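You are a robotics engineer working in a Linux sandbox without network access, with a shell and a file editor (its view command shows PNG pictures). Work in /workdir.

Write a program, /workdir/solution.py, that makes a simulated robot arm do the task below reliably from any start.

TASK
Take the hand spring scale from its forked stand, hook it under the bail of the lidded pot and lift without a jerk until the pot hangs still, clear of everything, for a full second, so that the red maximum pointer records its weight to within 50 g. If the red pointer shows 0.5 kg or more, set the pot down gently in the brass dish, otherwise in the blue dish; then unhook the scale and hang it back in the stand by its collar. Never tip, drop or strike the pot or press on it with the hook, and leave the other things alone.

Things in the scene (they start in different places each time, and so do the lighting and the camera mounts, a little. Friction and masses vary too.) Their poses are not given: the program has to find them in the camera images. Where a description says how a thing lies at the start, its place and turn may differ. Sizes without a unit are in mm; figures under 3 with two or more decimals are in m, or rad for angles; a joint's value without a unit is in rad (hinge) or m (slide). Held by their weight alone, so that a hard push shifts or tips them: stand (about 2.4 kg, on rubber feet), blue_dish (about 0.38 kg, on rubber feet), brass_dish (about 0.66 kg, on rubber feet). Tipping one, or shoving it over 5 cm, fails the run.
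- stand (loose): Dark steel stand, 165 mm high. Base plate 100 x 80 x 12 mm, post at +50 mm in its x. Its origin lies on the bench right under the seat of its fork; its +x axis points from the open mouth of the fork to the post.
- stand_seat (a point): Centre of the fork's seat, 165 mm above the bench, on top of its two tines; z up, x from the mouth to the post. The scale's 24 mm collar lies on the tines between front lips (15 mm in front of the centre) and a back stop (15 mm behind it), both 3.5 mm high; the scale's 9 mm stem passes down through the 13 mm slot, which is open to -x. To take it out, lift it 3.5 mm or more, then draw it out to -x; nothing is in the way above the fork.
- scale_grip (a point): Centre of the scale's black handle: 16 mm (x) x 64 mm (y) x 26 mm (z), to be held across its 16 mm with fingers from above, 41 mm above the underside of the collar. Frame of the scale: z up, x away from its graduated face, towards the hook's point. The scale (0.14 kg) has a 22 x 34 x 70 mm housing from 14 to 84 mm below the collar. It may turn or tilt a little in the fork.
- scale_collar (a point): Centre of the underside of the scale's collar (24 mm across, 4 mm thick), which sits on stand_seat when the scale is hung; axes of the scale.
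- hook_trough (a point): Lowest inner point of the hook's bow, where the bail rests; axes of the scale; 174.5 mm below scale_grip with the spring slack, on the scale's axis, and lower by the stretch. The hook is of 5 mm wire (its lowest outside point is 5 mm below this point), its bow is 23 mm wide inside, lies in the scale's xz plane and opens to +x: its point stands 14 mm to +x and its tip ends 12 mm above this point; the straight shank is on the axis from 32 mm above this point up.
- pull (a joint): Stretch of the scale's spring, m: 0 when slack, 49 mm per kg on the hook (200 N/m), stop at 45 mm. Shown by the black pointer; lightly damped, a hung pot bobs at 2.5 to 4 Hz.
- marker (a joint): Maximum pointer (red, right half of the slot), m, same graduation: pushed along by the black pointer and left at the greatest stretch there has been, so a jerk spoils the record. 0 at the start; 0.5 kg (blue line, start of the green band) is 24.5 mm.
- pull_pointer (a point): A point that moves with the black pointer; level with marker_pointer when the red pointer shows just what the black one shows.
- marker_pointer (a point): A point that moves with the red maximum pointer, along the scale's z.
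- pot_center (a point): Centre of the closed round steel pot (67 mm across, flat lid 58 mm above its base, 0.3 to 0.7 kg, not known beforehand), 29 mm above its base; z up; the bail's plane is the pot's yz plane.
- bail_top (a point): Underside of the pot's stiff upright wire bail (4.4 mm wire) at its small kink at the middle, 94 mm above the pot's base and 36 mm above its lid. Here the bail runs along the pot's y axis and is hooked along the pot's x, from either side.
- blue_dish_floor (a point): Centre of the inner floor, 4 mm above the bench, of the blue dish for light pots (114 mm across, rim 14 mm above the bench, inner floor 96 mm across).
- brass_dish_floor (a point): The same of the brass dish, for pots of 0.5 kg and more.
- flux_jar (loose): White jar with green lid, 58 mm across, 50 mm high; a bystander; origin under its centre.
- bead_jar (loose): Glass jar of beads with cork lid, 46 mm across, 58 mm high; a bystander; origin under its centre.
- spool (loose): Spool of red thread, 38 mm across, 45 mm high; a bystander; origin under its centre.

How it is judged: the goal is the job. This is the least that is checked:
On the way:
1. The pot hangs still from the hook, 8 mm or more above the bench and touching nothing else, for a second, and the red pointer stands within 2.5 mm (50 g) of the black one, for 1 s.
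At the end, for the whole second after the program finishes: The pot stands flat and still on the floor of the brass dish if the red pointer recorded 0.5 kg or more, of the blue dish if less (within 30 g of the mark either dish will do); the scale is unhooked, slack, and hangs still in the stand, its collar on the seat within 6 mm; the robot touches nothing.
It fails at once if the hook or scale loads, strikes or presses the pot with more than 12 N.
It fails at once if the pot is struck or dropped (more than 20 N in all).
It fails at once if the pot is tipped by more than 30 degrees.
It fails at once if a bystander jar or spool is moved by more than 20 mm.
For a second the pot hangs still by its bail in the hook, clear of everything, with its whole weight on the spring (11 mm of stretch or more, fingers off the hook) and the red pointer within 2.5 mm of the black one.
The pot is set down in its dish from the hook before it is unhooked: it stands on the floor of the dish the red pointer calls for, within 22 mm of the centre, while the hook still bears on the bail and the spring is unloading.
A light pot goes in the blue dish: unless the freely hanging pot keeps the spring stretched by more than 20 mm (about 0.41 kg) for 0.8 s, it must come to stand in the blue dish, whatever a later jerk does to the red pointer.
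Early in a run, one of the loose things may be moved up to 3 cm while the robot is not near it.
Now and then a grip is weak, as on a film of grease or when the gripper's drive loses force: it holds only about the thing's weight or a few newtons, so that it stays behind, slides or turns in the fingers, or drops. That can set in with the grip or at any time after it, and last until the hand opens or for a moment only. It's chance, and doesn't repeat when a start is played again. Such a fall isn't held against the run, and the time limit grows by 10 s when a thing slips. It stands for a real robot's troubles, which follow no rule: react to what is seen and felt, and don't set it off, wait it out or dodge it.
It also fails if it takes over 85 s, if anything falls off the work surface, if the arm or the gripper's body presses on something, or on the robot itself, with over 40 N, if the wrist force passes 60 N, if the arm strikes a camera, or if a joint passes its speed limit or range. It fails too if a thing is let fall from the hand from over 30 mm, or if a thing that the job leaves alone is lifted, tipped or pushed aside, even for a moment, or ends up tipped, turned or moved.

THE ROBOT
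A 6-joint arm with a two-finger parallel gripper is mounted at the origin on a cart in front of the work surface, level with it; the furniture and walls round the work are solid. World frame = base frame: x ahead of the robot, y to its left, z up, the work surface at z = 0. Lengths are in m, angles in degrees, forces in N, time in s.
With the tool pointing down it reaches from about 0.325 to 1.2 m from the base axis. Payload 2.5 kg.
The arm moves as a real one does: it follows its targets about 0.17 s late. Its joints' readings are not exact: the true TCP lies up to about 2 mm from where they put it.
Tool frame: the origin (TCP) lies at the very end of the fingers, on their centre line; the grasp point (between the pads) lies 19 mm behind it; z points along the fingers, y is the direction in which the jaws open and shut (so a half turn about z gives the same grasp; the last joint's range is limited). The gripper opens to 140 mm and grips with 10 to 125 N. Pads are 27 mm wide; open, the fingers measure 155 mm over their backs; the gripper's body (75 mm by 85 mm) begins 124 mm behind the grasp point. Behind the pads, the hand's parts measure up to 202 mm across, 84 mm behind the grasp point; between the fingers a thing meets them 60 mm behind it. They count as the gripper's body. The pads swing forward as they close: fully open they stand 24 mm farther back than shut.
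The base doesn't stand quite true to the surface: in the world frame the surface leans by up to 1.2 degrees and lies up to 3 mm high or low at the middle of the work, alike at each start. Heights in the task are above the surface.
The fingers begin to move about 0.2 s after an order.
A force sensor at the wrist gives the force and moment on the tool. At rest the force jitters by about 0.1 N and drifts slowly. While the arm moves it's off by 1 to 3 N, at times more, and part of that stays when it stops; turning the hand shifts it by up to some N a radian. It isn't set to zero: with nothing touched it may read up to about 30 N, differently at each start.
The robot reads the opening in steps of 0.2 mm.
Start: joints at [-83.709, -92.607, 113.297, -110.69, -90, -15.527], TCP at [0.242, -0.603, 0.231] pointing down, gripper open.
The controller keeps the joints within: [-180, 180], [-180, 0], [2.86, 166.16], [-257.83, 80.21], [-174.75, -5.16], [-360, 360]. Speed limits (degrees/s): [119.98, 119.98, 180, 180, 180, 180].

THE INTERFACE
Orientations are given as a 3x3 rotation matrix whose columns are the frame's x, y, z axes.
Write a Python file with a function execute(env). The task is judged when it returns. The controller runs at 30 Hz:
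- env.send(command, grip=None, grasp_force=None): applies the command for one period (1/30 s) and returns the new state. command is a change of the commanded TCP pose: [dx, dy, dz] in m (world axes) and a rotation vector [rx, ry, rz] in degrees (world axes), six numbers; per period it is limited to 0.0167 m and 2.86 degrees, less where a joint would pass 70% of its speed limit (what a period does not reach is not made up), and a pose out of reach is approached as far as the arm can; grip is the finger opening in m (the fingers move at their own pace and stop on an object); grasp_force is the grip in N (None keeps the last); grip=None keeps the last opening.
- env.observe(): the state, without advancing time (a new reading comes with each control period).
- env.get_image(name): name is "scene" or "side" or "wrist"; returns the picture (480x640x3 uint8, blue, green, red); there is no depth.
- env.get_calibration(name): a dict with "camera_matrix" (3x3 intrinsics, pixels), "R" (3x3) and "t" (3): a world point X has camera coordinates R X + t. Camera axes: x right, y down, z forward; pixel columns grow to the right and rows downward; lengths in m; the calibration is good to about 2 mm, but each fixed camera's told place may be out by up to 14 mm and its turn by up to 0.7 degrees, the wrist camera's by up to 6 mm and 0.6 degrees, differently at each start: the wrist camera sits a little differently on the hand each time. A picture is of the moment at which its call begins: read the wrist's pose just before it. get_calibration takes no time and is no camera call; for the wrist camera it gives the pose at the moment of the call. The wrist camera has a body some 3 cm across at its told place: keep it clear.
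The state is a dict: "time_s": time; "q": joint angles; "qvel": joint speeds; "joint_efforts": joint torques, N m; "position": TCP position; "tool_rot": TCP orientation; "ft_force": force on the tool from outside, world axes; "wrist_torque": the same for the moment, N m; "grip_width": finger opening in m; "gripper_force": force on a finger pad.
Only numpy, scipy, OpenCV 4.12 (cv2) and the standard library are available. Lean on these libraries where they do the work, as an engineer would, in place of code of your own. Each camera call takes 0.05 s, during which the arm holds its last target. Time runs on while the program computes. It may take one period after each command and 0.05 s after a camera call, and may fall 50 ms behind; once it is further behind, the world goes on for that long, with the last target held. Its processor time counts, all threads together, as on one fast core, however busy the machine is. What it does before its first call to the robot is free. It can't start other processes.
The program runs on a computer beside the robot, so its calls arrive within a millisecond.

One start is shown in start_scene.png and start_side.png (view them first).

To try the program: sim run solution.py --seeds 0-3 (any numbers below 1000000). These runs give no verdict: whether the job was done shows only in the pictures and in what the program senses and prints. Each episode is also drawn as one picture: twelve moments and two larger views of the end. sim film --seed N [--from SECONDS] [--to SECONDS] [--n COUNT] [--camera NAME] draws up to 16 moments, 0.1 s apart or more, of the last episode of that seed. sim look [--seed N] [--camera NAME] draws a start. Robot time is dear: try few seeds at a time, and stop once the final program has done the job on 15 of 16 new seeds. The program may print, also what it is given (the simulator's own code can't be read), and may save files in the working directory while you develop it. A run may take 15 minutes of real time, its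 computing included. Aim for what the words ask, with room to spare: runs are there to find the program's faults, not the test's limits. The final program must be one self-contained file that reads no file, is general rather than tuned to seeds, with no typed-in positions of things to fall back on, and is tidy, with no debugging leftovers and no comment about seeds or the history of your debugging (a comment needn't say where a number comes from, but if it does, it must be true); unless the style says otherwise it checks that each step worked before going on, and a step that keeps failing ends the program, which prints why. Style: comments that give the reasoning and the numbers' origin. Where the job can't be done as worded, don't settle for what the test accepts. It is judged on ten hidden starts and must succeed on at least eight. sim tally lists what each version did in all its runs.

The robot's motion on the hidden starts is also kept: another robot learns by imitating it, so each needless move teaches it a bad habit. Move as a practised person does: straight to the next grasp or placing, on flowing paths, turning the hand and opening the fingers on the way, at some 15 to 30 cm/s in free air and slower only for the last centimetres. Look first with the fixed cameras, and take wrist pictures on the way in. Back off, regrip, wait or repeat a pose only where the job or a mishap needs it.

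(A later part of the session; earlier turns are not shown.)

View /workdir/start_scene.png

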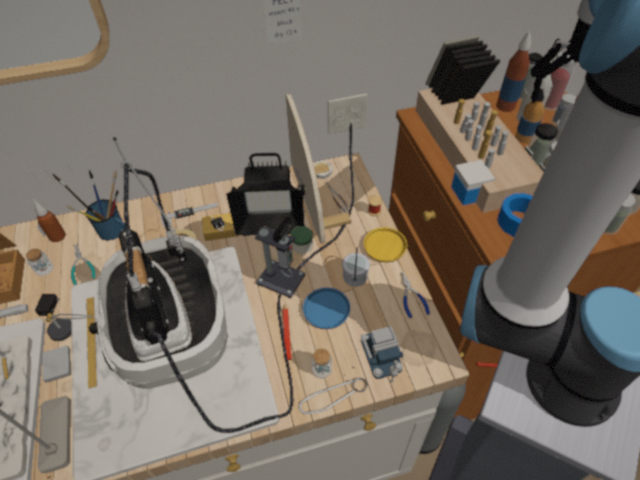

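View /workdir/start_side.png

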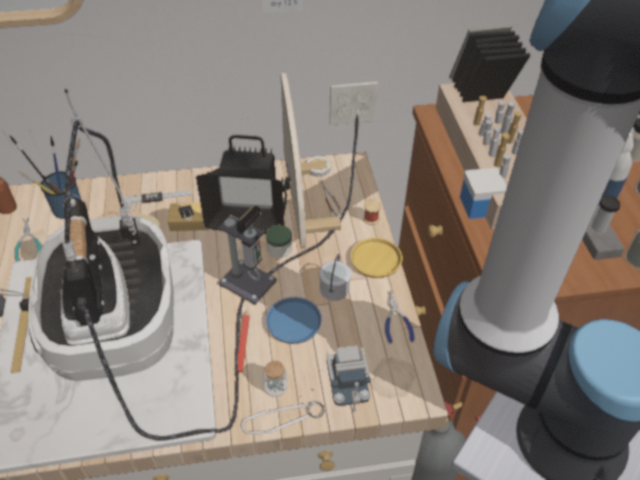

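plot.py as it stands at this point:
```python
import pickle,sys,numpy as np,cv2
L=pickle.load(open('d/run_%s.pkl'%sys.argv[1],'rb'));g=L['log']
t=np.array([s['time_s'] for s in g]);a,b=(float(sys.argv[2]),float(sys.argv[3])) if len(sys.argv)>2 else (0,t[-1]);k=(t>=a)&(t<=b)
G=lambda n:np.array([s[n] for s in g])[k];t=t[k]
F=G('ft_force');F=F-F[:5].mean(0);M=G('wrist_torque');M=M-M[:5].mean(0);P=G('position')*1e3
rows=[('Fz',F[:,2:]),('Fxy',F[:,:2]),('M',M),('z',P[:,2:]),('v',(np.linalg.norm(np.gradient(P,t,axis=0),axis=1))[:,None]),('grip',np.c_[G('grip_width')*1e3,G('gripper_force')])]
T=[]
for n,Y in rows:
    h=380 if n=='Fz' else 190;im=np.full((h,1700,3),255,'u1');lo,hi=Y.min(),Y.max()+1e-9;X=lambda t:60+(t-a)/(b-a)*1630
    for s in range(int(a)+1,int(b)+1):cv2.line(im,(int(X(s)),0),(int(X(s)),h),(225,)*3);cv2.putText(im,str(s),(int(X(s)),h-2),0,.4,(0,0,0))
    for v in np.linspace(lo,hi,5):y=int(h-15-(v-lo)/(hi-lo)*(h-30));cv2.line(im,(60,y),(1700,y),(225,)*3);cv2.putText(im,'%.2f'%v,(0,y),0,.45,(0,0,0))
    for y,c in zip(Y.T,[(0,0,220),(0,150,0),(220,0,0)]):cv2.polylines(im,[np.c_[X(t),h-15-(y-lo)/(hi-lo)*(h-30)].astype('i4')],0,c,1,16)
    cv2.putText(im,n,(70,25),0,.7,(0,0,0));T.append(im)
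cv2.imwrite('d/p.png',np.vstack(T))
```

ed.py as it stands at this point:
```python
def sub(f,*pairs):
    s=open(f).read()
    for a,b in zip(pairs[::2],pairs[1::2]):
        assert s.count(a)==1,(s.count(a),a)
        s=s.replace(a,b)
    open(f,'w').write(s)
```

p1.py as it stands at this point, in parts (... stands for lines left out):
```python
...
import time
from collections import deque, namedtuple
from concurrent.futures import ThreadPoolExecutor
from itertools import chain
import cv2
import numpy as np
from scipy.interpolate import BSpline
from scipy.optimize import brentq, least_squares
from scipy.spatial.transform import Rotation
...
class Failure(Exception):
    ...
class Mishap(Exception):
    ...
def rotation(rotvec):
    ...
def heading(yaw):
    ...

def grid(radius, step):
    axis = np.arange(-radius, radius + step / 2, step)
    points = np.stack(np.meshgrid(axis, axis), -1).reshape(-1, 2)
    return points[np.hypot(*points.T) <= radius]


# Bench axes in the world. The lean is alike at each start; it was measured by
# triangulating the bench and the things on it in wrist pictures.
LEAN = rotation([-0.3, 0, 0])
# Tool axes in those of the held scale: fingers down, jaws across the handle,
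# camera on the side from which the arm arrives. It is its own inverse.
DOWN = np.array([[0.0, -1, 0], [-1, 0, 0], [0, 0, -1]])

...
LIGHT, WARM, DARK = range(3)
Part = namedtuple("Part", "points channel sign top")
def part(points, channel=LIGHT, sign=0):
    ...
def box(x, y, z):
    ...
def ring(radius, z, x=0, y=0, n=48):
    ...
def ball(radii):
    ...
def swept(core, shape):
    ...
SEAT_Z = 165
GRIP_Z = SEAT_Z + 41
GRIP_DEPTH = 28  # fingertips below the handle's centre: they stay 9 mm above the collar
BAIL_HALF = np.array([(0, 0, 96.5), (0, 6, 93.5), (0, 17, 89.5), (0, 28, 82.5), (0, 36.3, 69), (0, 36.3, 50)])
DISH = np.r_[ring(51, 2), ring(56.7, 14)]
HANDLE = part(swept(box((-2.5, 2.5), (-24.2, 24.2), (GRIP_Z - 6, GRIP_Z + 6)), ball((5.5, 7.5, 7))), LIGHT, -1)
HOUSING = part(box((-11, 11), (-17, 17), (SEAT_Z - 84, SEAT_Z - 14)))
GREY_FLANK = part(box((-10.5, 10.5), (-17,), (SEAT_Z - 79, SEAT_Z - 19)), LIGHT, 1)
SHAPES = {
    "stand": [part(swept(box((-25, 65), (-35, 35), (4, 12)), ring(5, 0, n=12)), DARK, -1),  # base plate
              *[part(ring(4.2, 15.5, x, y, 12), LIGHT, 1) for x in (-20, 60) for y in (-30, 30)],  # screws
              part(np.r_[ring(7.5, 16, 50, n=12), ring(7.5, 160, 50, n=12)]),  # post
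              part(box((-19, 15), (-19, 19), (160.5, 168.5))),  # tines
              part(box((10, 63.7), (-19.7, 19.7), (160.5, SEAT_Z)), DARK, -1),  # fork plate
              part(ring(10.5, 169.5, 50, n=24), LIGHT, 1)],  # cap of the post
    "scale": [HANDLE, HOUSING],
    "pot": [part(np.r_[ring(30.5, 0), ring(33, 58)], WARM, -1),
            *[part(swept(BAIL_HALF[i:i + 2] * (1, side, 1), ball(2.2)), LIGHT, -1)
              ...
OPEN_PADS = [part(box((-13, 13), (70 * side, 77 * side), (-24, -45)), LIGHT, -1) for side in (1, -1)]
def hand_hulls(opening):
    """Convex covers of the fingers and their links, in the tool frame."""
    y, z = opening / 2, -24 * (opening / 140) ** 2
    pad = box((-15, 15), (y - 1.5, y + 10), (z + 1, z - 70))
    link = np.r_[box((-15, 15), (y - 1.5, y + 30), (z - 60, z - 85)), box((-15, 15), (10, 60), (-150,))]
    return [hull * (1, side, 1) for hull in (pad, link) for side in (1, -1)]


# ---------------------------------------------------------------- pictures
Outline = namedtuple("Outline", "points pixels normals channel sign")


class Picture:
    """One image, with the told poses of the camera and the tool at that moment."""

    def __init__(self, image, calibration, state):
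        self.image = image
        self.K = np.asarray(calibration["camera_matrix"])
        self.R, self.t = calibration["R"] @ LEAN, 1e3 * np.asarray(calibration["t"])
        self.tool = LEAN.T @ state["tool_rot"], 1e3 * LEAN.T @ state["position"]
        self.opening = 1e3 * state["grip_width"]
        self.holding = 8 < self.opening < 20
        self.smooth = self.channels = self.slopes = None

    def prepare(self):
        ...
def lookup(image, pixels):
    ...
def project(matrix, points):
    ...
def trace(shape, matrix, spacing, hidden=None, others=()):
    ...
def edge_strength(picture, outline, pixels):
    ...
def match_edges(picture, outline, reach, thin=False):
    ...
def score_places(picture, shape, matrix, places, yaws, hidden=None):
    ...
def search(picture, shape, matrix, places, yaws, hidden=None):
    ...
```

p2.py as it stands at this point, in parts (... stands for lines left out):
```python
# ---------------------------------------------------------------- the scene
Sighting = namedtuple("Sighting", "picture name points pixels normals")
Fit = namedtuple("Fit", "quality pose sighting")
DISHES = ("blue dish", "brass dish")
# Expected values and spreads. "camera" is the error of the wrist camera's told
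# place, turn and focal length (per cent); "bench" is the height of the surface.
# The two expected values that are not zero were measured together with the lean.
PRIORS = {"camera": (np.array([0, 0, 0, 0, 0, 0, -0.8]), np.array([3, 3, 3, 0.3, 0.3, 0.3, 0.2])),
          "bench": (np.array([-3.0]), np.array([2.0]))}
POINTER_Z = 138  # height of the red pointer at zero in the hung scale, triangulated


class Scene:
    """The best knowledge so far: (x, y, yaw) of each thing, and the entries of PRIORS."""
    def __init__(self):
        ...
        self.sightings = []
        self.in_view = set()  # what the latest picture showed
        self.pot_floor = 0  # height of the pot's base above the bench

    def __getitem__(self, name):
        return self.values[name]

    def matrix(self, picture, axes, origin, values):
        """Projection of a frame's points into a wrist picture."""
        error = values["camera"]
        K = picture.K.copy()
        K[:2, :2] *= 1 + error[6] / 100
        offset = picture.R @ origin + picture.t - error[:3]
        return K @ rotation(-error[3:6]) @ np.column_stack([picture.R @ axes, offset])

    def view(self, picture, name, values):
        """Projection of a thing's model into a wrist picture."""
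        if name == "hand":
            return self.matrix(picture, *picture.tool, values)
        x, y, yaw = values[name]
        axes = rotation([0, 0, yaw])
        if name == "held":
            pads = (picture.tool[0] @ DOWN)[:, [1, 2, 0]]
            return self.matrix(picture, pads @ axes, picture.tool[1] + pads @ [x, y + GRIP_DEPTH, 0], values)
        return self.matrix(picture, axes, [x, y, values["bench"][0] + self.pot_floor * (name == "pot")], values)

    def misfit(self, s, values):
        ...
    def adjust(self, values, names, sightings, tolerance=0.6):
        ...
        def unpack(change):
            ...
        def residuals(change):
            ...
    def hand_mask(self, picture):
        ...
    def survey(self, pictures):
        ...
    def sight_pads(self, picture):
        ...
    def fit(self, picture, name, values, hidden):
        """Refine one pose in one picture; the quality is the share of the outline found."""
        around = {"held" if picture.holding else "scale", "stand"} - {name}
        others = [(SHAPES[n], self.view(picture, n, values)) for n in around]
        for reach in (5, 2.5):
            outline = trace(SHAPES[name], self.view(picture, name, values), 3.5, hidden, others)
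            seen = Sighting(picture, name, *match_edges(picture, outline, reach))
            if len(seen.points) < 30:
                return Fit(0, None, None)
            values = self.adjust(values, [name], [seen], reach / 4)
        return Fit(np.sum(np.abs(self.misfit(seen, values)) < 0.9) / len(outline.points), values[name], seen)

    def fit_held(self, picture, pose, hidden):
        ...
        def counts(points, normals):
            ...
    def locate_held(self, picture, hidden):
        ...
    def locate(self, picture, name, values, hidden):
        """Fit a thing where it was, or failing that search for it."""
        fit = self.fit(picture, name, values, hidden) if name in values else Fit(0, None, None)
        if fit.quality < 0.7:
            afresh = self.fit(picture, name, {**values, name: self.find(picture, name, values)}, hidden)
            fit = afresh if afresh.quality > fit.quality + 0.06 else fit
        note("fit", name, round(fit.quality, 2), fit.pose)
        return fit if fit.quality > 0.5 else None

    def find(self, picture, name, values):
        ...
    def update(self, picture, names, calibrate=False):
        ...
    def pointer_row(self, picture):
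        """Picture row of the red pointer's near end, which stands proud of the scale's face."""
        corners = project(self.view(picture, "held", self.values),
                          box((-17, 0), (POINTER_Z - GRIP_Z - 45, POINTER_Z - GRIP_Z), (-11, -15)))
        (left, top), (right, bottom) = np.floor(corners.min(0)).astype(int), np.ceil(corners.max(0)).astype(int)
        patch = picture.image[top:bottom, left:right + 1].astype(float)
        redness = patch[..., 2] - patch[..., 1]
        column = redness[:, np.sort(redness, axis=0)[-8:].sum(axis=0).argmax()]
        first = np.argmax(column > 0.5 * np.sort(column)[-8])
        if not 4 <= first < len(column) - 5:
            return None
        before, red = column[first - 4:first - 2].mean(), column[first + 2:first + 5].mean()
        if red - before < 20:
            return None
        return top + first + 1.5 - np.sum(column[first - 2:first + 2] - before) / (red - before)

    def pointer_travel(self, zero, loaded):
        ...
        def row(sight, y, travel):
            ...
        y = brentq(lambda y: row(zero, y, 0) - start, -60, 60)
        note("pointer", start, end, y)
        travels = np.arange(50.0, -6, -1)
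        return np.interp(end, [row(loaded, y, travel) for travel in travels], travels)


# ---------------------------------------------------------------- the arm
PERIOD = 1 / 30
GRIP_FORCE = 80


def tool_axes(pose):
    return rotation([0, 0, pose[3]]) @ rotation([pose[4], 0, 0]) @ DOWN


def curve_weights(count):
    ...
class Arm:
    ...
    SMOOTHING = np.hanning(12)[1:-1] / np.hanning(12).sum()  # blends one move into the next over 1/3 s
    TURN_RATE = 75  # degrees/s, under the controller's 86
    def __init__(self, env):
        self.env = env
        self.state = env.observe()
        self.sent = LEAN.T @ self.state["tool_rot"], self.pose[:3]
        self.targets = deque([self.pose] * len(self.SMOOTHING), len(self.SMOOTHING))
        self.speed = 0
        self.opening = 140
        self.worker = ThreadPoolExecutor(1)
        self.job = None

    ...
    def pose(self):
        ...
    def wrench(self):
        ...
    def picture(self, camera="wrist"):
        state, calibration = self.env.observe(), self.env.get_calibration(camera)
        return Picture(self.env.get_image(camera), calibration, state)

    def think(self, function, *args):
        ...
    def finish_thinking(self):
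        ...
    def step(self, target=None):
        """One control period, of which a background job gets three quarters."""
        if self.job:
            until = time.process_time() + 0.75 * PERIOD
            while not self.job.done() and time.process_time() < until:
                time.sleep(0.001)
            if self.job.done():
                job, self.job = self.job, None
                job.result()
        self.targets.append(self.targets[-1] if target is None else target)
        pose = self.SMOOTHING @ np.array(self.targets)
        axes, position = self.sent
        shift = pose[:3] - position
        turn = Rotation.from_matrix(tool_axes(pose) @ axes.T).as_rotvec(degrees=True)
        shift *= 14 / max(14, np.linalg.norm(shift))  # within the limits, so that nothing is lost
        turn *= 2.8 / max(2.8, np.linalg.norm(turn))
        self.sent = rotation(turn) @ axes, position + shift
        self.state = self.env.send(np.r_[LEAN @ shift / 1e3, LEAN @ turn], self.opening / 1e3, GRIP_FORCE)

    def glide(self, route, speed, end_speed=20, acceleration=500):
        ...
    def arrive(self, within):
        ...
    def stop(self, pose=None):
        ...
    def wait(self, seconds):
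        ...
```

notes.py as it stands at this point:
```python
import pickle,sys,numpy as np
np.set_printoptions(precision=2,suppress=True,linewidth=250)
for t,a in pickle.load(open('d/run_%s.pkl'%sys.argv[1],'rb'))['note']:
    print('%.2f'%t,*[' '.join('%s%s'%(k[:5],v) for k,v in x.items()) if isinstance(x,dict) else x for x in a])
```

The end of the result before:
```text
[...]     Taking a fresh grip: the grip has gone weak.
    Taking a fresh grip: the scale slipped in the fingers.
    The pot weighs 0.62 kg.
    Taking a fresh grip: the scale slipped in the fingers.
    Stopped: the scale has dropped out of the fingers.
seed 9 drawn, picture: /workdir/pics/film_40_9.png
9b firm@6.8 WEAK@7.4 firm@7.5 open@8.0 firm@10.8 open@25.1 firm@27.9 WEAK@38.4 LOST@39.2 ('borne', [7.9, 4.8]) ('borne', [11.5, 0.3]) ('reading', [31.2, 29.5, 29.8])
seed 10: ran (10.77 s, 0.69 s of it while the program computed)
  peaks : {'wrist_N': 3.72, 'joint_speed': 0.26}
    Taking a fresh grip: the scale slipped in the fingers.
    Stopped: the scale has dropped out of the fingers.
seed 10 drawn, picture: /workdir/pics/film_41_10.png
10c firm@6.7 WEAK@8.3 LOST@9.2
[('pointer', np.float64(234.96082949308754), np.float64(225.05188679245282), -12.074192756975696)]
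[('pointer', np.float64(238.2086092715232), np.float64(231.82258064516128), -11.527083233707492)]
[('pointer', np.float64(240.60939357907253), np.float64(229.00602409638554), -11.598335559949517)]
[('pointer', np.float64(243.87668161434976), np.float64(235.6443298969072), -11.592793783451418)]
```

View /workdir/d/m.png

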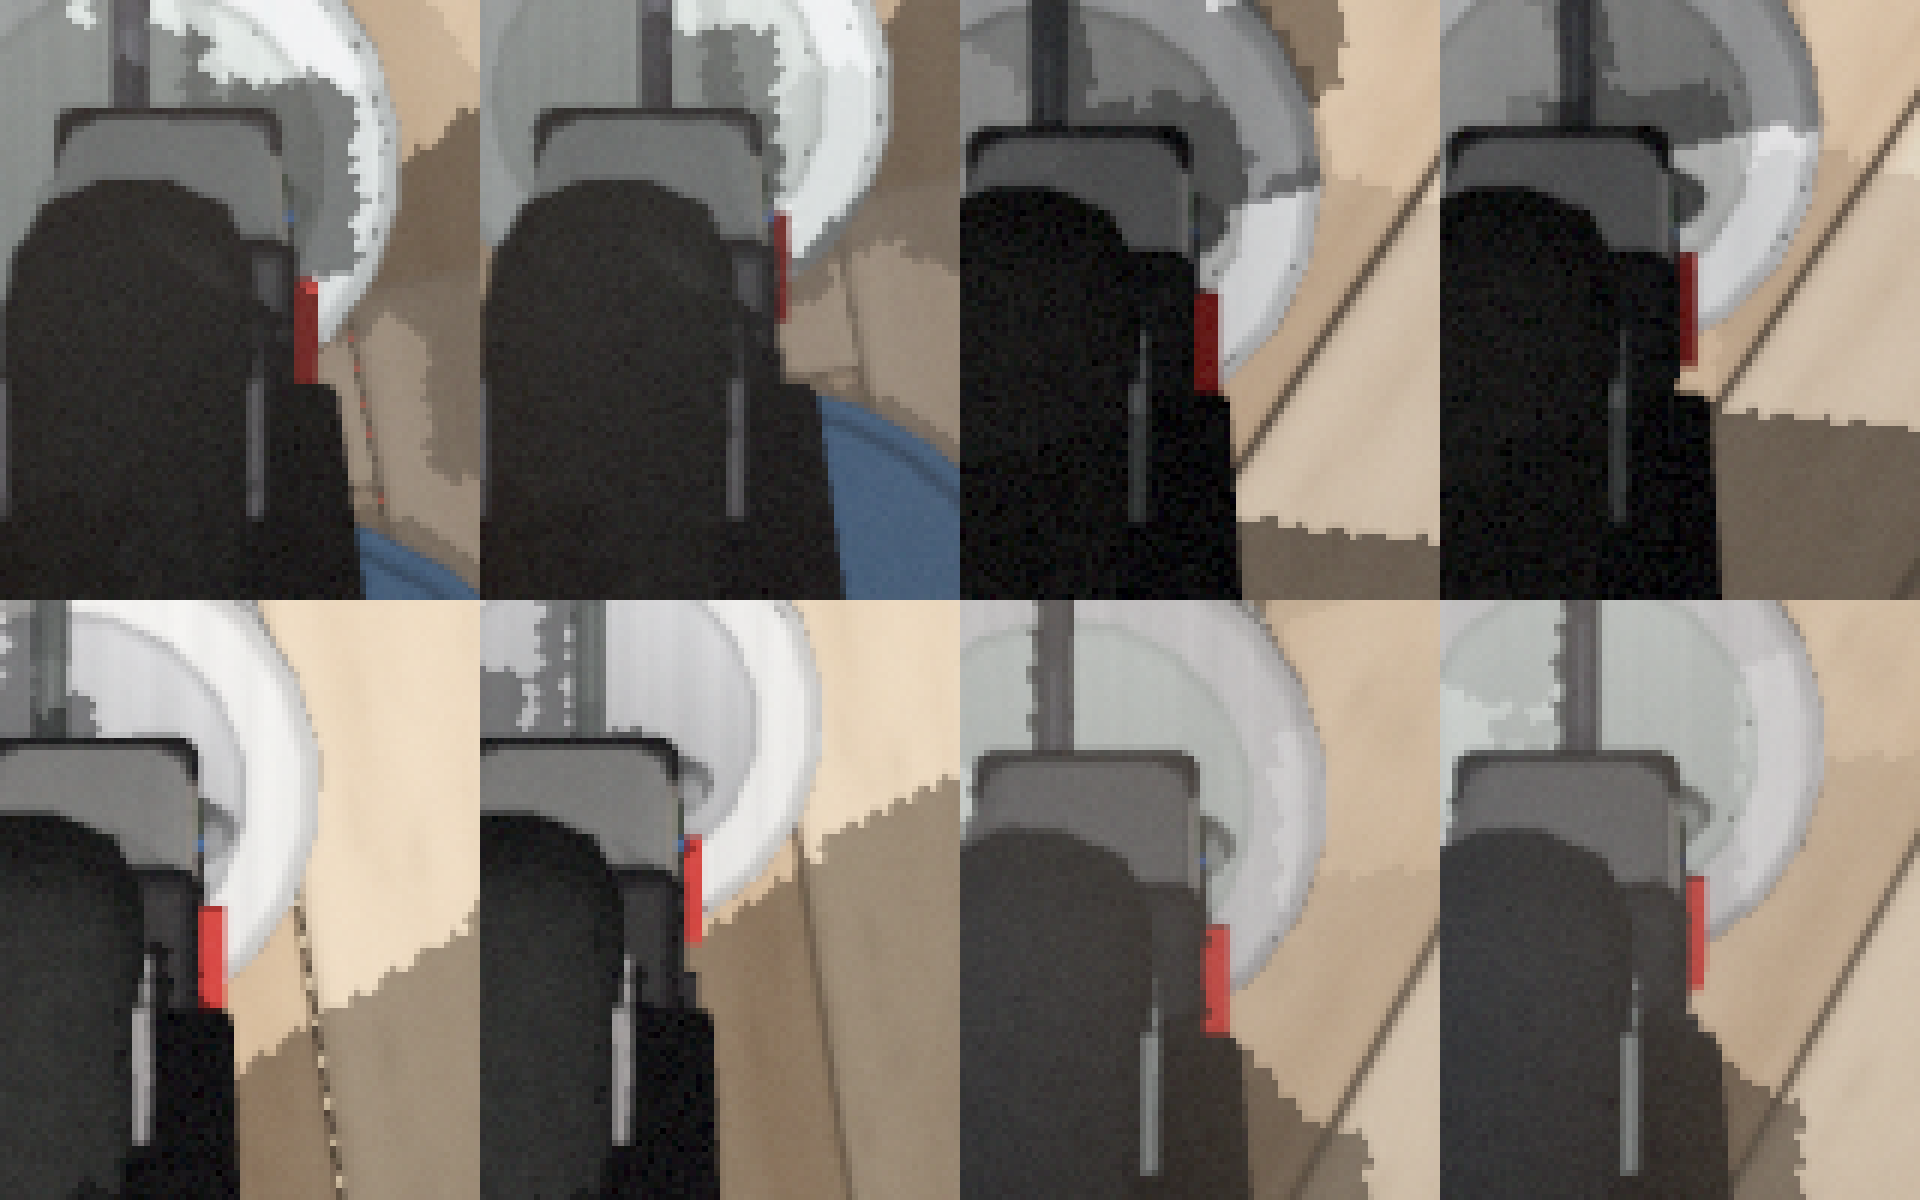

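```bash
cd /workdir; python3 notes.py 9b | awk '$1>6 && $1<26' | cut -c1-100| grep -v 'fit'; python3 notes.py 8a | grep -E 'pointer|mishap'; python3 plot.py 9b 10 26;  python3 - <<'E'
import pickle,numpy as np,cv2
L=pickle.load(open('/workdir/d/run_15.pkl','rb'))['im']
I=[min(L[2:],key=lambda x:abs(x[3]['time_s']-t))[1] for t in (3.7,4.05,4.8,5.8,13.35,13.8)]
cv2.imwrite('/workdir/d/m.png',np.vstack([np.hstack(I[:3]),np.hstack(I[3:])]))
cv2.imwrite('/workdir/d/m2.png',np.vstack([cv2.imread('/workdir/pics/film_%s.png'%s)[675:] for s in ('40_9','41_10')]))
E
```

View /workdir/d/m.png

View /workdir/d/m2.png

View /workdir/d/p.png

```text
6.67 shares [1.   1.   0.92] [-0.25 -0.05 -0.13]
7.29 shares [1.   1.   0.88] [-0.27 -0.17 -0.17]
7.38 mishap the grip has gone weak [-0.02 -0.12 -0.04]
7.38 shares [1.   1.   0.85] [-0.31  0.13 -0.17]
7.92 borne 7.929950603773698 4.779005978332606
10.74 shares [1.   1.   0.92] [-0.33 -0.05 -0.1 ]
11.36 shares [1.   1.   0.92] [-0.33 -0.05 -0.11]
12.04 arc (55, 50) 42
12.07 shares [1.   1.   0.92] [-0.34 -0.05 -0.1 ]
12.53 shares [1.   1.   0.96] [-0.37  0.12  0.02]
12.97 shares [1.   1.   0.96] [-0.39  0.05  0.19]
13.62 shares [1.   1.   0.92] [-0.35  0.08  0.12]
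14.64 lift
14.64 shares [1.   1.   0.92] [-0.35  0.06  0.12]
18.09 shares [1.   1.   0.92] [-0.31 -0.11  0.13]
18.71 shares [1.   1.   0.96] [ -0.19 -10.16   0.07]
18.79 mishap the scale slipped in the fingers [  0.14 -10.11   0.17]
18.79 shares [1.   1.   0.92] [ -0.24 -10.05   0.06]
18.88 lower
20.21 shares [1.   1.   0.91] [ -0.24 -10.     0.25]
21.39 shares [0.88 1.   0.91] [-0.37 -9.78  0.27]
21.48 arc (55, 50) 42
22.18 shares [1.   1.   0.71] [ -0.25 -10.18   0.03]
23.06 shares [0.88 1.   0.88] [-0.39 -9.78  0.07]
23.14 insert [654.04  35.97  18.84]
25.07 borne 11.50218919798867 0.34780997250163637
8.35 mishap the scale slipped in the fingers [  0.58 -12.47   0.07]
24.10 pointer 238.69383259911893 233.18558951965065 -12.203727805691388
```

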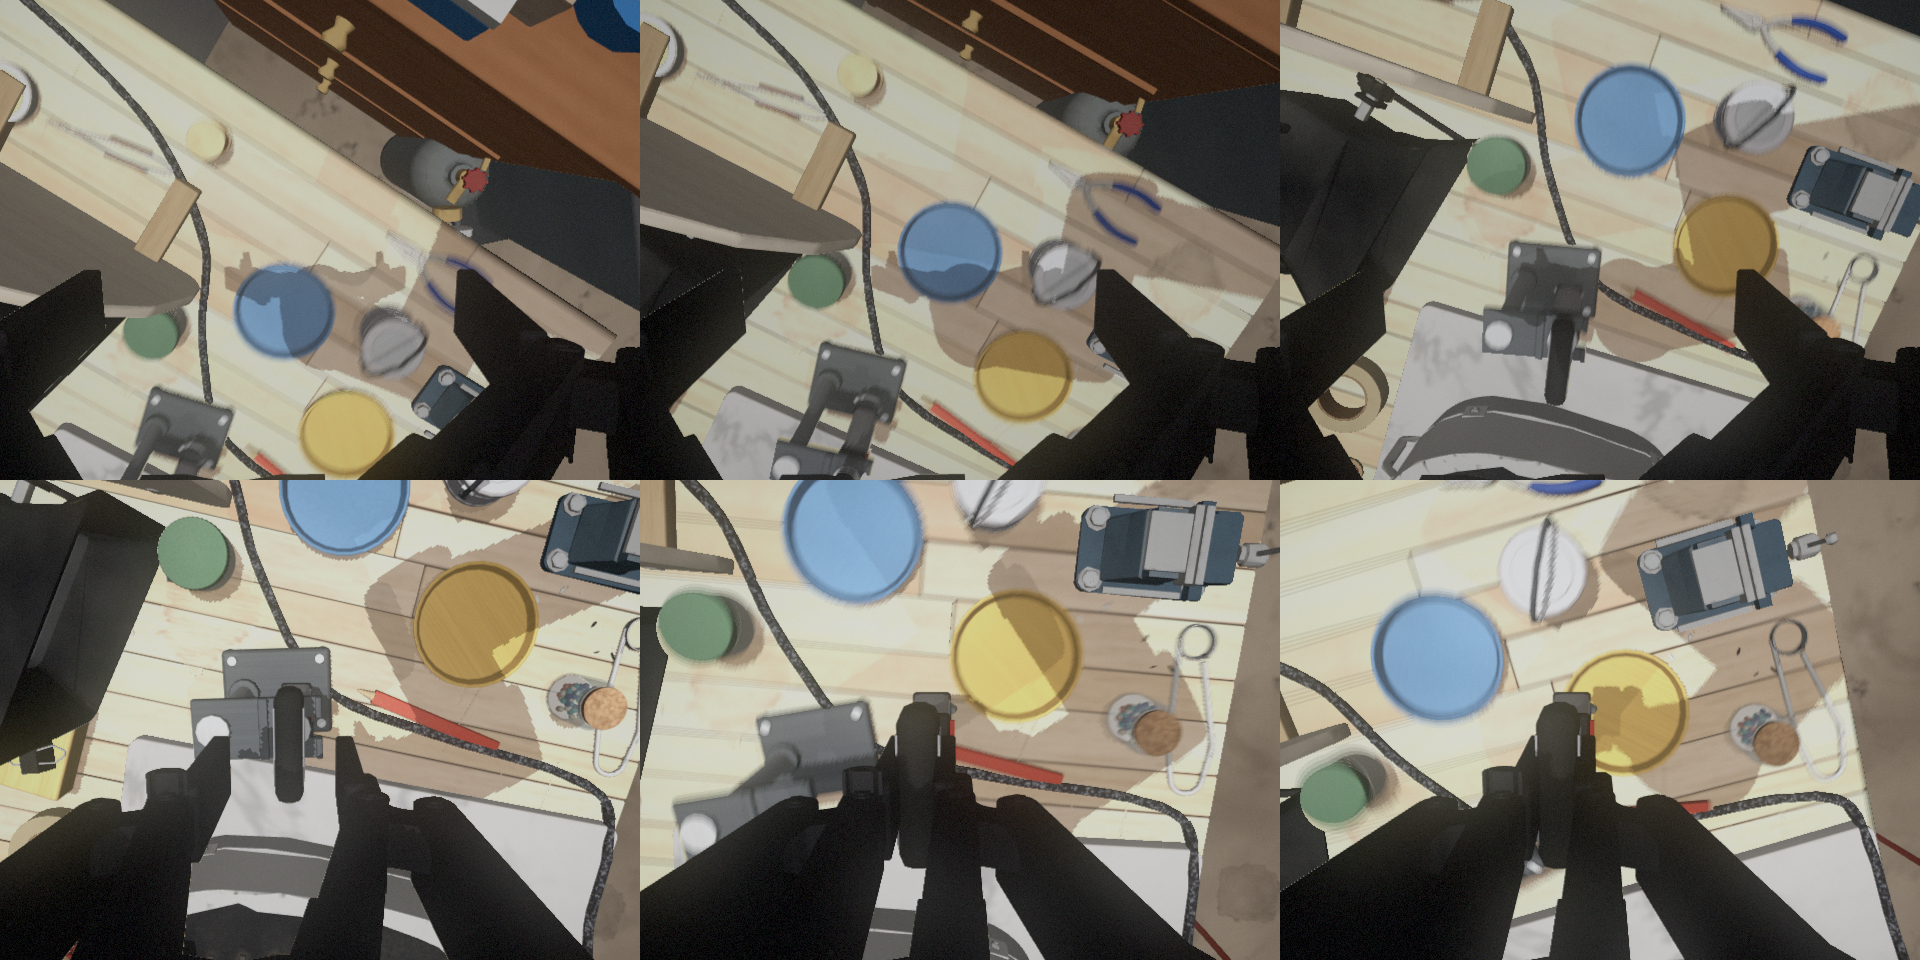

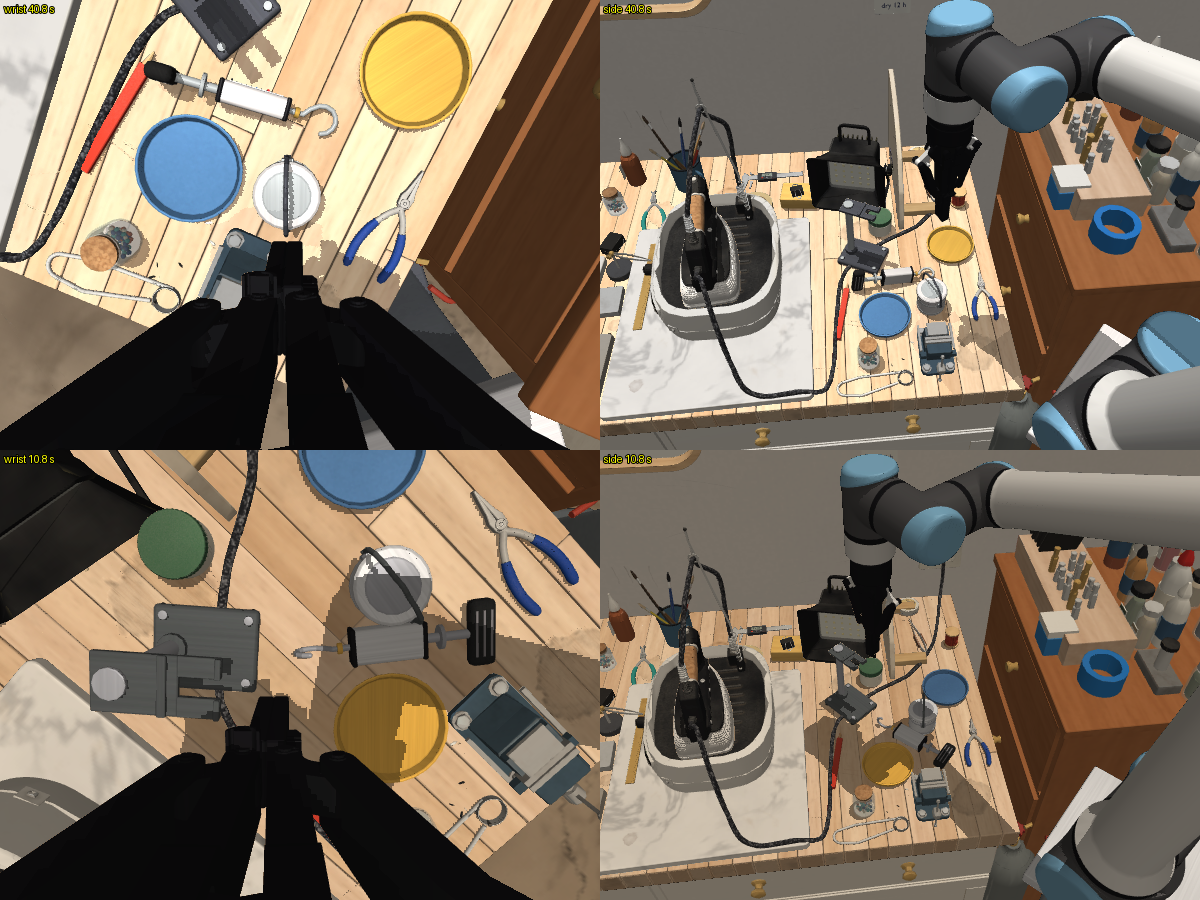

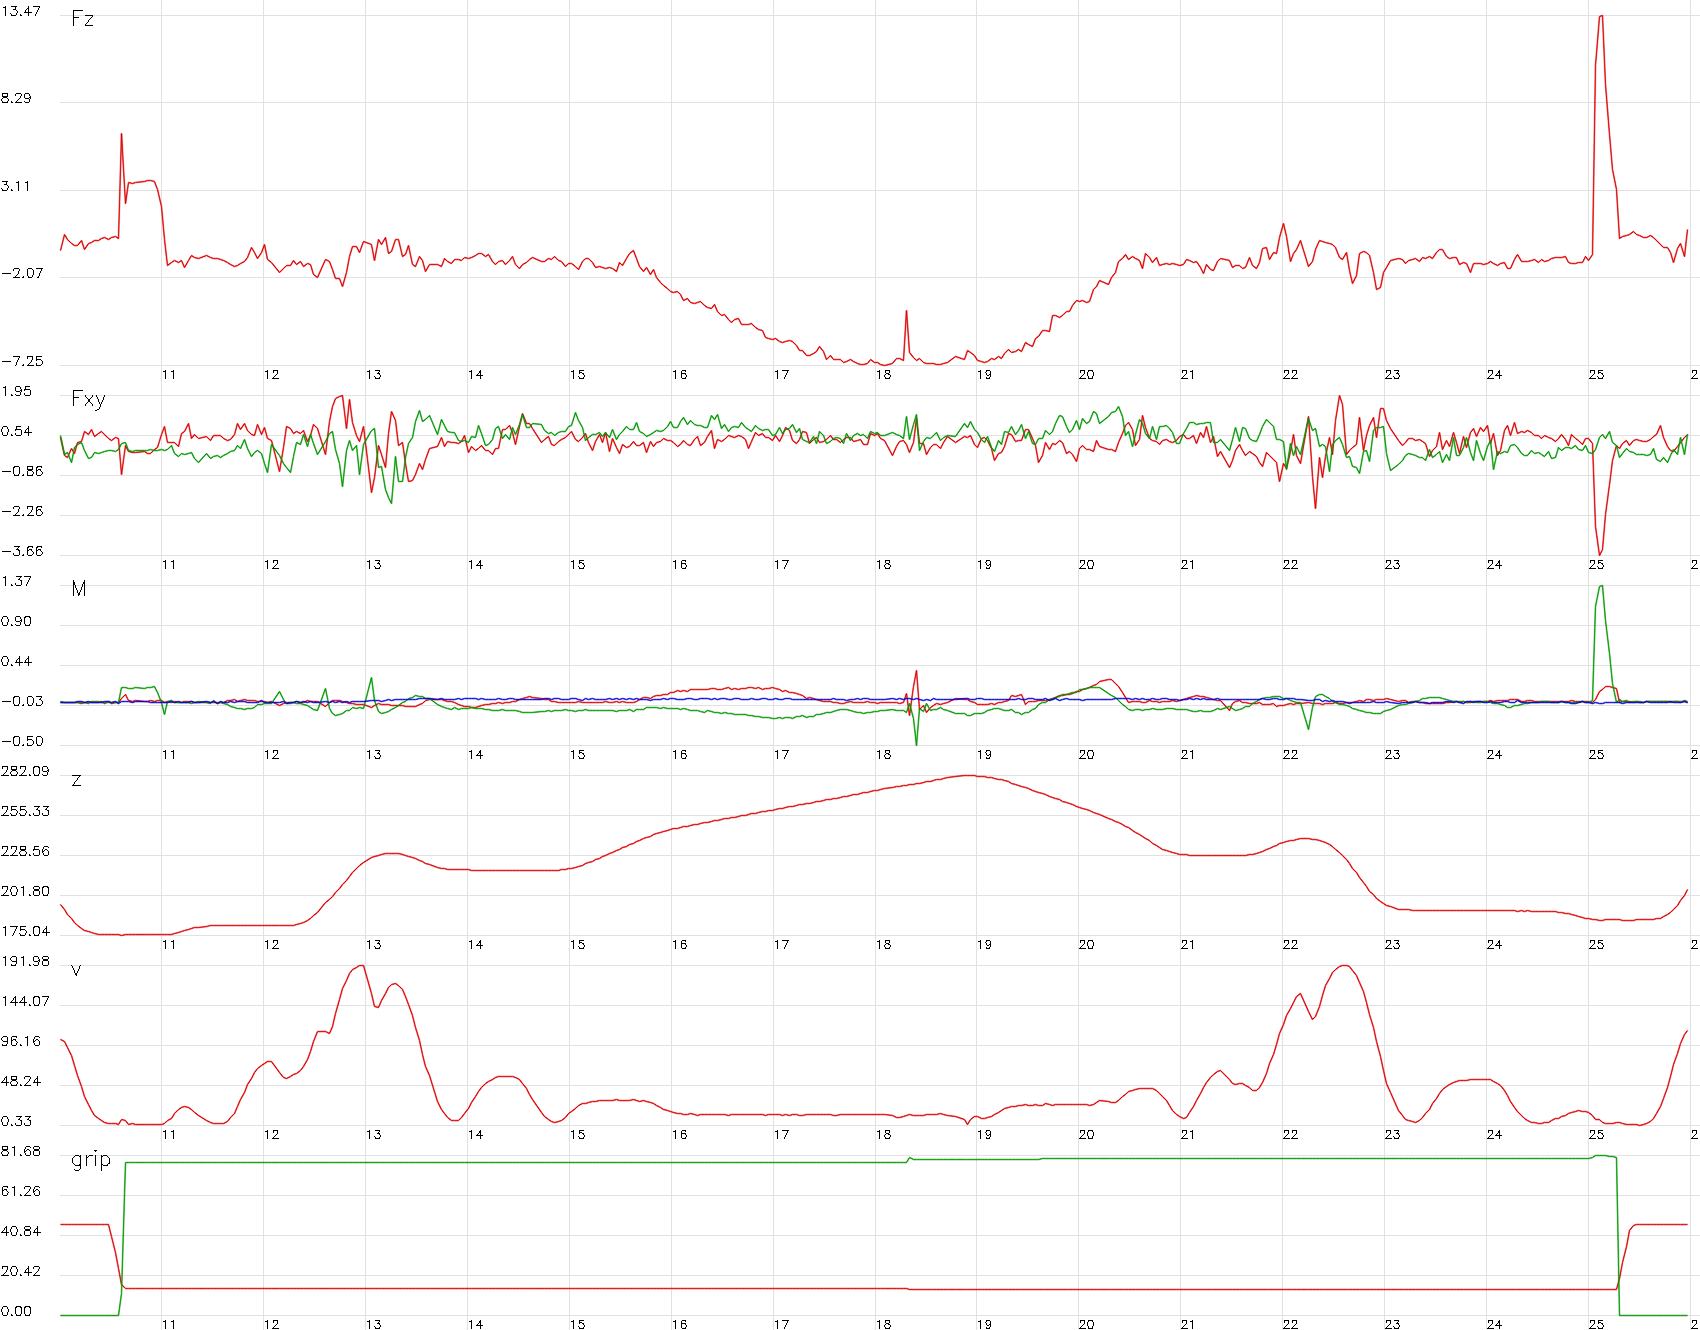

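```bash
cd /workdir; python3 - <<'E'
from ed import sub
sub('p1.py','def __init__(self, image, calibration, state):','def __init__(self, image, calibration, state, before):',
'''        self.opening = 1e3''','''        elapsed = max(state["time_s"] - before["time_s"], PERIOD)
        self.velocity = 1e3 * (state["position"] - before["position"]) / elapsed
        self.spin = Rotation.from_matrix(state["tool_rot"] @ before["tool_rot"].T).as_rotvec(degrees=True) / elapsed
        self.opening = 1e3''',
'"""One image, with the told poses of the camera and the tool at that moment."""','"""One image, with the camera\'s told pose and the tool\'s pose and motion at that moment."""',
'# Bench axes in','PERIOD = 1 / 30\n# Bench axes in')
sub('p2.py','PERIOD = 1 / 30\n','',
'''# place, turn and focal length (per cent); "bench" is the height of the surface.
# The two expected values that are not zero were measured together with the lean.
PRIORS = {"camera": (np.array([0, 0, 0, 0, 0, 0, -0.8]), np.array([3, 3, 3, 0.3, 0.3, 0.3, 0.2])),''',
'''# place, turn and focal length (per cent), and the delay (ms) by which motion blur
# sets a picture back; "bench" is the height of the surface. The expected values
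# that are not zero come from fits to wrist pictures.
PRIORS = {"camera": (np.array([0, 0, 0, 0, 0, 0, -0.8, 4]), np.array([3, 3, 3, 0.3, 0.3, 0.3, 0.2, 10])),''',
'''        offset = picture.R @ origin + picture.t - error[:3]
        return K @ rotation(-error[3:6]) @ np.column_stack([picture.R @ axes, offset])''',
'''        # Seeing a thing from where the hand just was is like seeing it carried along with the hand.
        delay, tcp = error[7] / 1e3 * (not in_hand), picture.tool[1]
        turn = rotation(delay * picture.spin)
        offset = picture.R @ (tcp + turn @ (origin - tcp) + delay * picture.velocity) + picture.t - error[:3]
        return K @ rotation(-error[3:6]) @ np.column_stack([picture.R @ turn @ axes, offset])''',
'axes, origin, values):','axes, origin, values, in_hand=False):',
'*picture.tool, values)','*picture.tool, values, in_hand=True)',
'''            return self.matrix(picture, pads @ axes, picture.tool[1] + pads @ [x, y + GRIP_DEPTH, 0], values)''',
'''            origin = picture.tool[1] + pads @ [x, y + GRIP_DEPTH, 0]
            return self.matrix(picture, pads @ axes, origin, values, in_hand=True)''',
'self.state = env.observe()\n','self.before = self.state = env.observe()\n',
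'get_image(camera), calibration, state)','get_image(camera), calibration, state, self.before)',
'        self.state = self.env.send','        self.before = self.state\n        self.state = self.env.send',
'''np.sum(column[first - 2:first + 2] - before) / (red - before)''','''np.clip((column[first - 2:first + 2] - before) / (red - before), 0, 1).sum()''',
'''            fit = afresh if afresh.quality > fit.quality + 0.06 else fit
''','''            fit = afresh if afresh.quality > max(fit.quality + 0.1, 0.55) else fit
''',
'''            if len(seen.points) < 30:''','''            if len(seen.points) < (55 if name == "pot" else 30):  # a sliver of the pot would fit any turn''',
)
E
cat > replay.py <<'E'
import pickle,sys
exec(open('p1.py').read()+open('p2.py').read())
np.set_printoptions(precision=1,suppress=True,linewidth=220)
N=[]
def note(*a):N.append(a)
for s in sys.argv[1:]:
    L=pickle.load(open('d/run_%s.pkl'%s,'rb'));S=Scene();g=L['log']
    def pic(x):
        b=[y for y in g if y['time_s']<x[3]['time_s']-1e-3];return Picture(*x[1:],b[-1] if b else x[3])
    S.survey([pic(x) for x in L['im'][:2]]);tr=[];pots=[];first=True;tl=[t for t,a in L['note'] if a[0]=='lift'][0];Q=[]
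    for x in L['im'][2:]:
        p=pic(x);N.clear()
        if x[3]['time_s']>tl-.1:break
        if p.holding:
            if first: S.values['held']=np.zeros(3);p0=S['pot'];first=False
            S.update(p,['held','pot']);pots.append('%.2f%s'%([a[2] for a in N if a[0]=='fit'][0],S['pot']-p0) if 'pot' in S.in_view else '-')
        elif first:
            S.update(p,[*DISHES,'stand','scale','pot'],True);tr.append(S['stand']);Q.append(''.join(k[1] for k in sorted(S.in_view)))
    print(s,S['camera'],S['bench'],'drift',np.linalg.norm((np.array(tr)-tr[-1])[:,:2],axis=1),'scale-stand',S['scale']-S['stand'],S['held'],*Q);print('     ',*pots)
    tp=[t for t,a in L['note'] if a[0]=='reading'][0];near=lambda t:pic(min(L['im'],key=lambda x:abs(x[3]['time_s']-t)))
    print('      ptr %.1f'%S.pointer_travel((near(tl),S['held']),(near(tp),S['held'])),np.array([a[2:] for t,a in L['note'] if a[0]=='reading'][0]))
E
OPENBLAS_NUM_THREADS=1 python3 replay.py 1 2 3 4 5 7 8 9 10 11 12 13 14 15 16
```

```text
1 [ 5.5 -2.1  2.   0.1  0.1  0.3 -1.   3. ] [-3.1] drift [1.9 2.1 1.  0.4 0.2 0.1 0.  0. ] scale-stand [-0.2  0.1 -3.2] [-0.4 -1.1  0.2] lrot lrot lroct lroct lroct lroct lroct roct
      0.76[-0.1  0.2 -0. ] 0.81[-0.1  0.2 -0.1] 0.73[ 0.2  0.3 -0.3] 0.66[ 0.1  0.5 -0.2] 0.81[-0.1  0.8 -0.1] 0.72[ 0.2  1.  -0.8] 0.77[-0.   0.5 -0.1]
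      ptr 28.3 [27.4 27.1]
2 [ 1.4 -4.2 -0.3 -0.  -0.3 -0.2 -0.9 10.4] [-4.8] drift [2.9 2.4 3.7 0.8 0. ] scale-stand [-0.8  0.3 -5.2] [-0.5 -0.1  0.3] lrot lrot lroct lroct lroct
      0.72[-0.2  0.2 -0.1] 0.71[ 0.   0.2 -0.1] 0.69[1.2 0.2 0.5] 0.71[1.3 0.2 0.3] 0.80[2.2 0.  0.4] 0.81[2.4 0.2 0.6] 0.78[1.7 0.8 0. ]
      ptr 25.6 [24.8 24.6]
3 [ 0.6  0.   4.1  0.1  0.2  0.2 -0.9  3.3] [-4.] drift [0.9 0.2 0.4 0.1 0. ] scale-stand [-0.1  0.2 -4.1] [-0.6 -0.2  0.2] lot lot lroct lroct lroct
      0.75[ 0.2 -0.1  0.3] 0.79[ 0.2 -0.1  0.2] 0.83[0.5 0.  0.2] 0.83[0.4 0.2 0.2] 0.84[0.2 1.  0.2] 0.83[ 0.3  1.1 -0.1] 0.72[0.5 0.8 0.2] 0.83[0.2 0.5 0.1]
      ptr 35.1 [32.8 33.3]
4 [ 1.5  2.5 -2.5  0.1  0.   0.5 -0.9  2.3] [-3.8] drift [11.7  1.5  1.7  0.9  0.4  0. ] scale-stand [-0.3  0.  -3.7] [-0.6 -0.5  0.4] lo lot lroct lrct lroct loct
      0.78[-2.  -0.2  1.2] 0.74[-1.9 -0.2  1.2] 0.61[-0.5  0.2 -0.1] 0.66[-0.3  0.3 -0.1] 0.61[ 0.2  0.7 -0.1] 0.76[ 0.6  0.7 -0.1] 0.82[-0.1  0.7  0.4]
      ptr 34.8 [33.  32.8]
5 [-0.1  4.5  0.4 -0.  -0.  -0.1 -0.8  4.3] [-4.5] drift [0.7 1.4 2.4 0.5 0. ] scale-stand [-0.1  0.3 -5.3] [-0.4 -0.4  0.2] lrot lrot lroct loct lct
      - - - - - 0.75[1.7 0.8 0.1] 0.77[ 0.9  1.4 -0.2]
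      ptr 20.8 [19.6 19.8]
7 [ 3.7  0.4  2.8  0.4 -0.2  0.5 -0.9  2.6] [-3.6] drift [4.5 3.4 0.9 0.3 0. ] scale-stand [-0.1  0.3  3.5] [-0.4 -0.8  0.2] lot lot loct loct loct
      0.77[ 0.8 -0.2 -0.1] 0.74[ 0.8 -0.2 -0.1] 0.72[ 1.  -0.1 -0. ] 0.77[ 0.9  0.1 -0. ] 0.83[0.6 0.7 0. ] 0.83[ 0.8  0.7 -0.2] 0.84[ 0.6  0.3 -0. ]
      ptr 17.6 [17.7 17.7]
8 [ 3.7 -1.8  2.3  0.  -0.2 -0.2 -0.9  6.8] [-4.4] drift [1.4 1.6 2.2 0.6 0. ] scale-stand [-0.4  0.  -1.2] [-0.5 -0.   0.2] lot lrot lroct lroct lroct
      0.60[ 0.3 -0.6  0.5] 0.57[ 0.3 -0.6  0.5] 0.57[ 0.6 -0.5  0.4] 0.66[ 0.6 -0.3  0.2] 0.78[ 1.  -0.3  0.4] 0.74[1.5 0.  0.2] 0.75[1.1 0.1 0.4]
      ptr 17.8 [17.4 17.2]
9 [-0.9 -1.1  2.9 -0.3 -0.1  0.1 -0.8  6.9] [-4.1] drift [25.5  2.1  3.4  0.7  0. ] scale-stand [-0.4  0.4  4.4] [-0.3 -0.   0.3] lro lrot lroct lroct lrct
      0.67[-0.7 -0.1  0. ] 0.69[-0.8 -0.1  0. ] 0.70[-0.6  0.1  0.2] 0.77[ 0.2  0.1 -0.2] - 0.76[ 1.2  0.6 -0.1]
      ptr 31.4 [29.5 29.6]
10 [ 4.6 -2.4 -2.   0.   0.3  0.3 -0.9  2.5] [-3.7] drift [1.4 1.3 1.4 0.3 0. ] scale-stand [-0.2  0.2  3.8] [-0.4 -0.7  0.3] lot lrot lroct lroct lroct
      0.73[ 0.4 -0.  -0.3] 0.72[ 0.3 -0.  -0.1] 0.80[ 0.5  0.  -0.1] 0.83[0.5 0.2 0. ] 0.85[ 0.6  0.6 -0.1] 0.69[0.7 0.5 0.7] 0.74[0.3 0.6 0.1]
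      ptr 32.1 [31.7 31.8]
11 [ 0.7 -3.4 -1.5  0.2 -0.4  0.  -1.  12.4] [-5.1] drift [4.8 3.8 1.9 1.1 0. ] scale-stand [-0.1  0.5 -3.9] [-0.5  0.2  0.2] lrot lrot lroct lroct lroct
      0.75[-0.3 -0.2  0.3] 0.73[-0.3 -0.2  0.3] 0.77[ 0.2 -0.1  0.4] 0.85[0.5 0.2 0.4] 0.71[1.4 0.6 0.1] 0.84[0.5 0.7 0.5]
      ptr 19.0 [17.5 18.1]
12 [ 1.1  1.1  5.5  0.1  0.3  0.  -0.8  3.9] [-4.2] drift [2.8 0.7 1.7 0.5 0. ] scale-stand [-0.4  0.3 -4.7] [-0.4 -0.3  0.2] lrot lrot lroct lroct lroct
      0.72[ 1.2 -0.3 -0.1] 0.63[ 1.  -0.2 -0.1] 0.67[ 0.9  0.  -0.1] 0.74[ 1.1  0.2 -0.1] 0.76[ 1.6  0.8 -0. ] - 0.83[0.7 0.8 0.1]
      ptr 34.3 [33.3 33.2]
13 [-1.4 -1.5  4.1 -0.3 -0.2  0.  -0.8  1.1] [-3.] drift [1.4 0.7 0.4 0.3 0. ] scale-stand [ 0.1  0.3 -5.9] [-0.6 -0.2  0.2] lrot lrot lroct lroct loct
      0.75[ 0.6 -0.5 -0.1] 0.74[ 0.6 -0.5 -0. ] 0.83[ 0.6 -0.4 -0.1] 0.82[ 0.5 -0.2 -0.1] 0.73[0.3 0.2 0.1] 0.83[ 0.4 -0.2  0.3] 0.84[ 0.6 -0.3 -0.1]
      ptr 30.2 [30.2 29.9]
14 [-0.9 -2.8  1.6 -0.1  0.3  0.1 -0.8  2.7] [-3.5] drift [1.8 0.5 2.7 0.7 0. ] scale-stand [-0.2  0.4  2.2] [-0.7  0.2  0.2] lot lrot lroct lroct lroct
      0.76[ 0.7 -0.4 -0.1] 0.76[ 0.6 -0.3 -0.1] 0.82[ 0.8 -0.2 -0.1] 0.80[ 0.6 -0.1 -0.1] 0.80[ 0.5  0.3 -0.5] 0.81[ 1.   0.3 -0.2] 0.84[ 1.   0.1 -0.1]
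      ptr 33.0 [32.2 31.7]
15 [ 6.9  0.7  5.4  0.4  0.1  0.2 -1.1 22.7] [-5.4] drift [14.2  7.9  3.3  1.4  0.5  0.2  0. ] scale-stand [-0.5  0.2 -2.1] [ 0.2 -1.5  0.3] lrot lrot lroct lroct lroct lroct lrct
      - - - - - - - 0.69[ 3.   0.7 -0.3] 0.67[ 1.4  0.4 -0.8]
      ptr 33.5 [31.8 32.1]
16 [ 2.7 -3.4  3.5  0.2 -0.1 -0.  -0.8  1.9] [-3.3] drift [1.1 1.3 0.5 0.3 0. ] scale-stand [-0.2  0.3  4. ] [-0.6 -0.3  0.3] lrot lrot lroct lroct lroct
      0.66[ 1.  -0.4 -0. ] 0.66[ 0.9 -0.3  0. ] 0.63[ 0.9 -0.2 -0. ] 0.68[ 0.4  0.1 -0.1] 0.80[ 0.5  0.3 -0.2] - 0.62[ 0.3  0.4 -0.4]
      ptr 21.2 [19.1 19.9]
```

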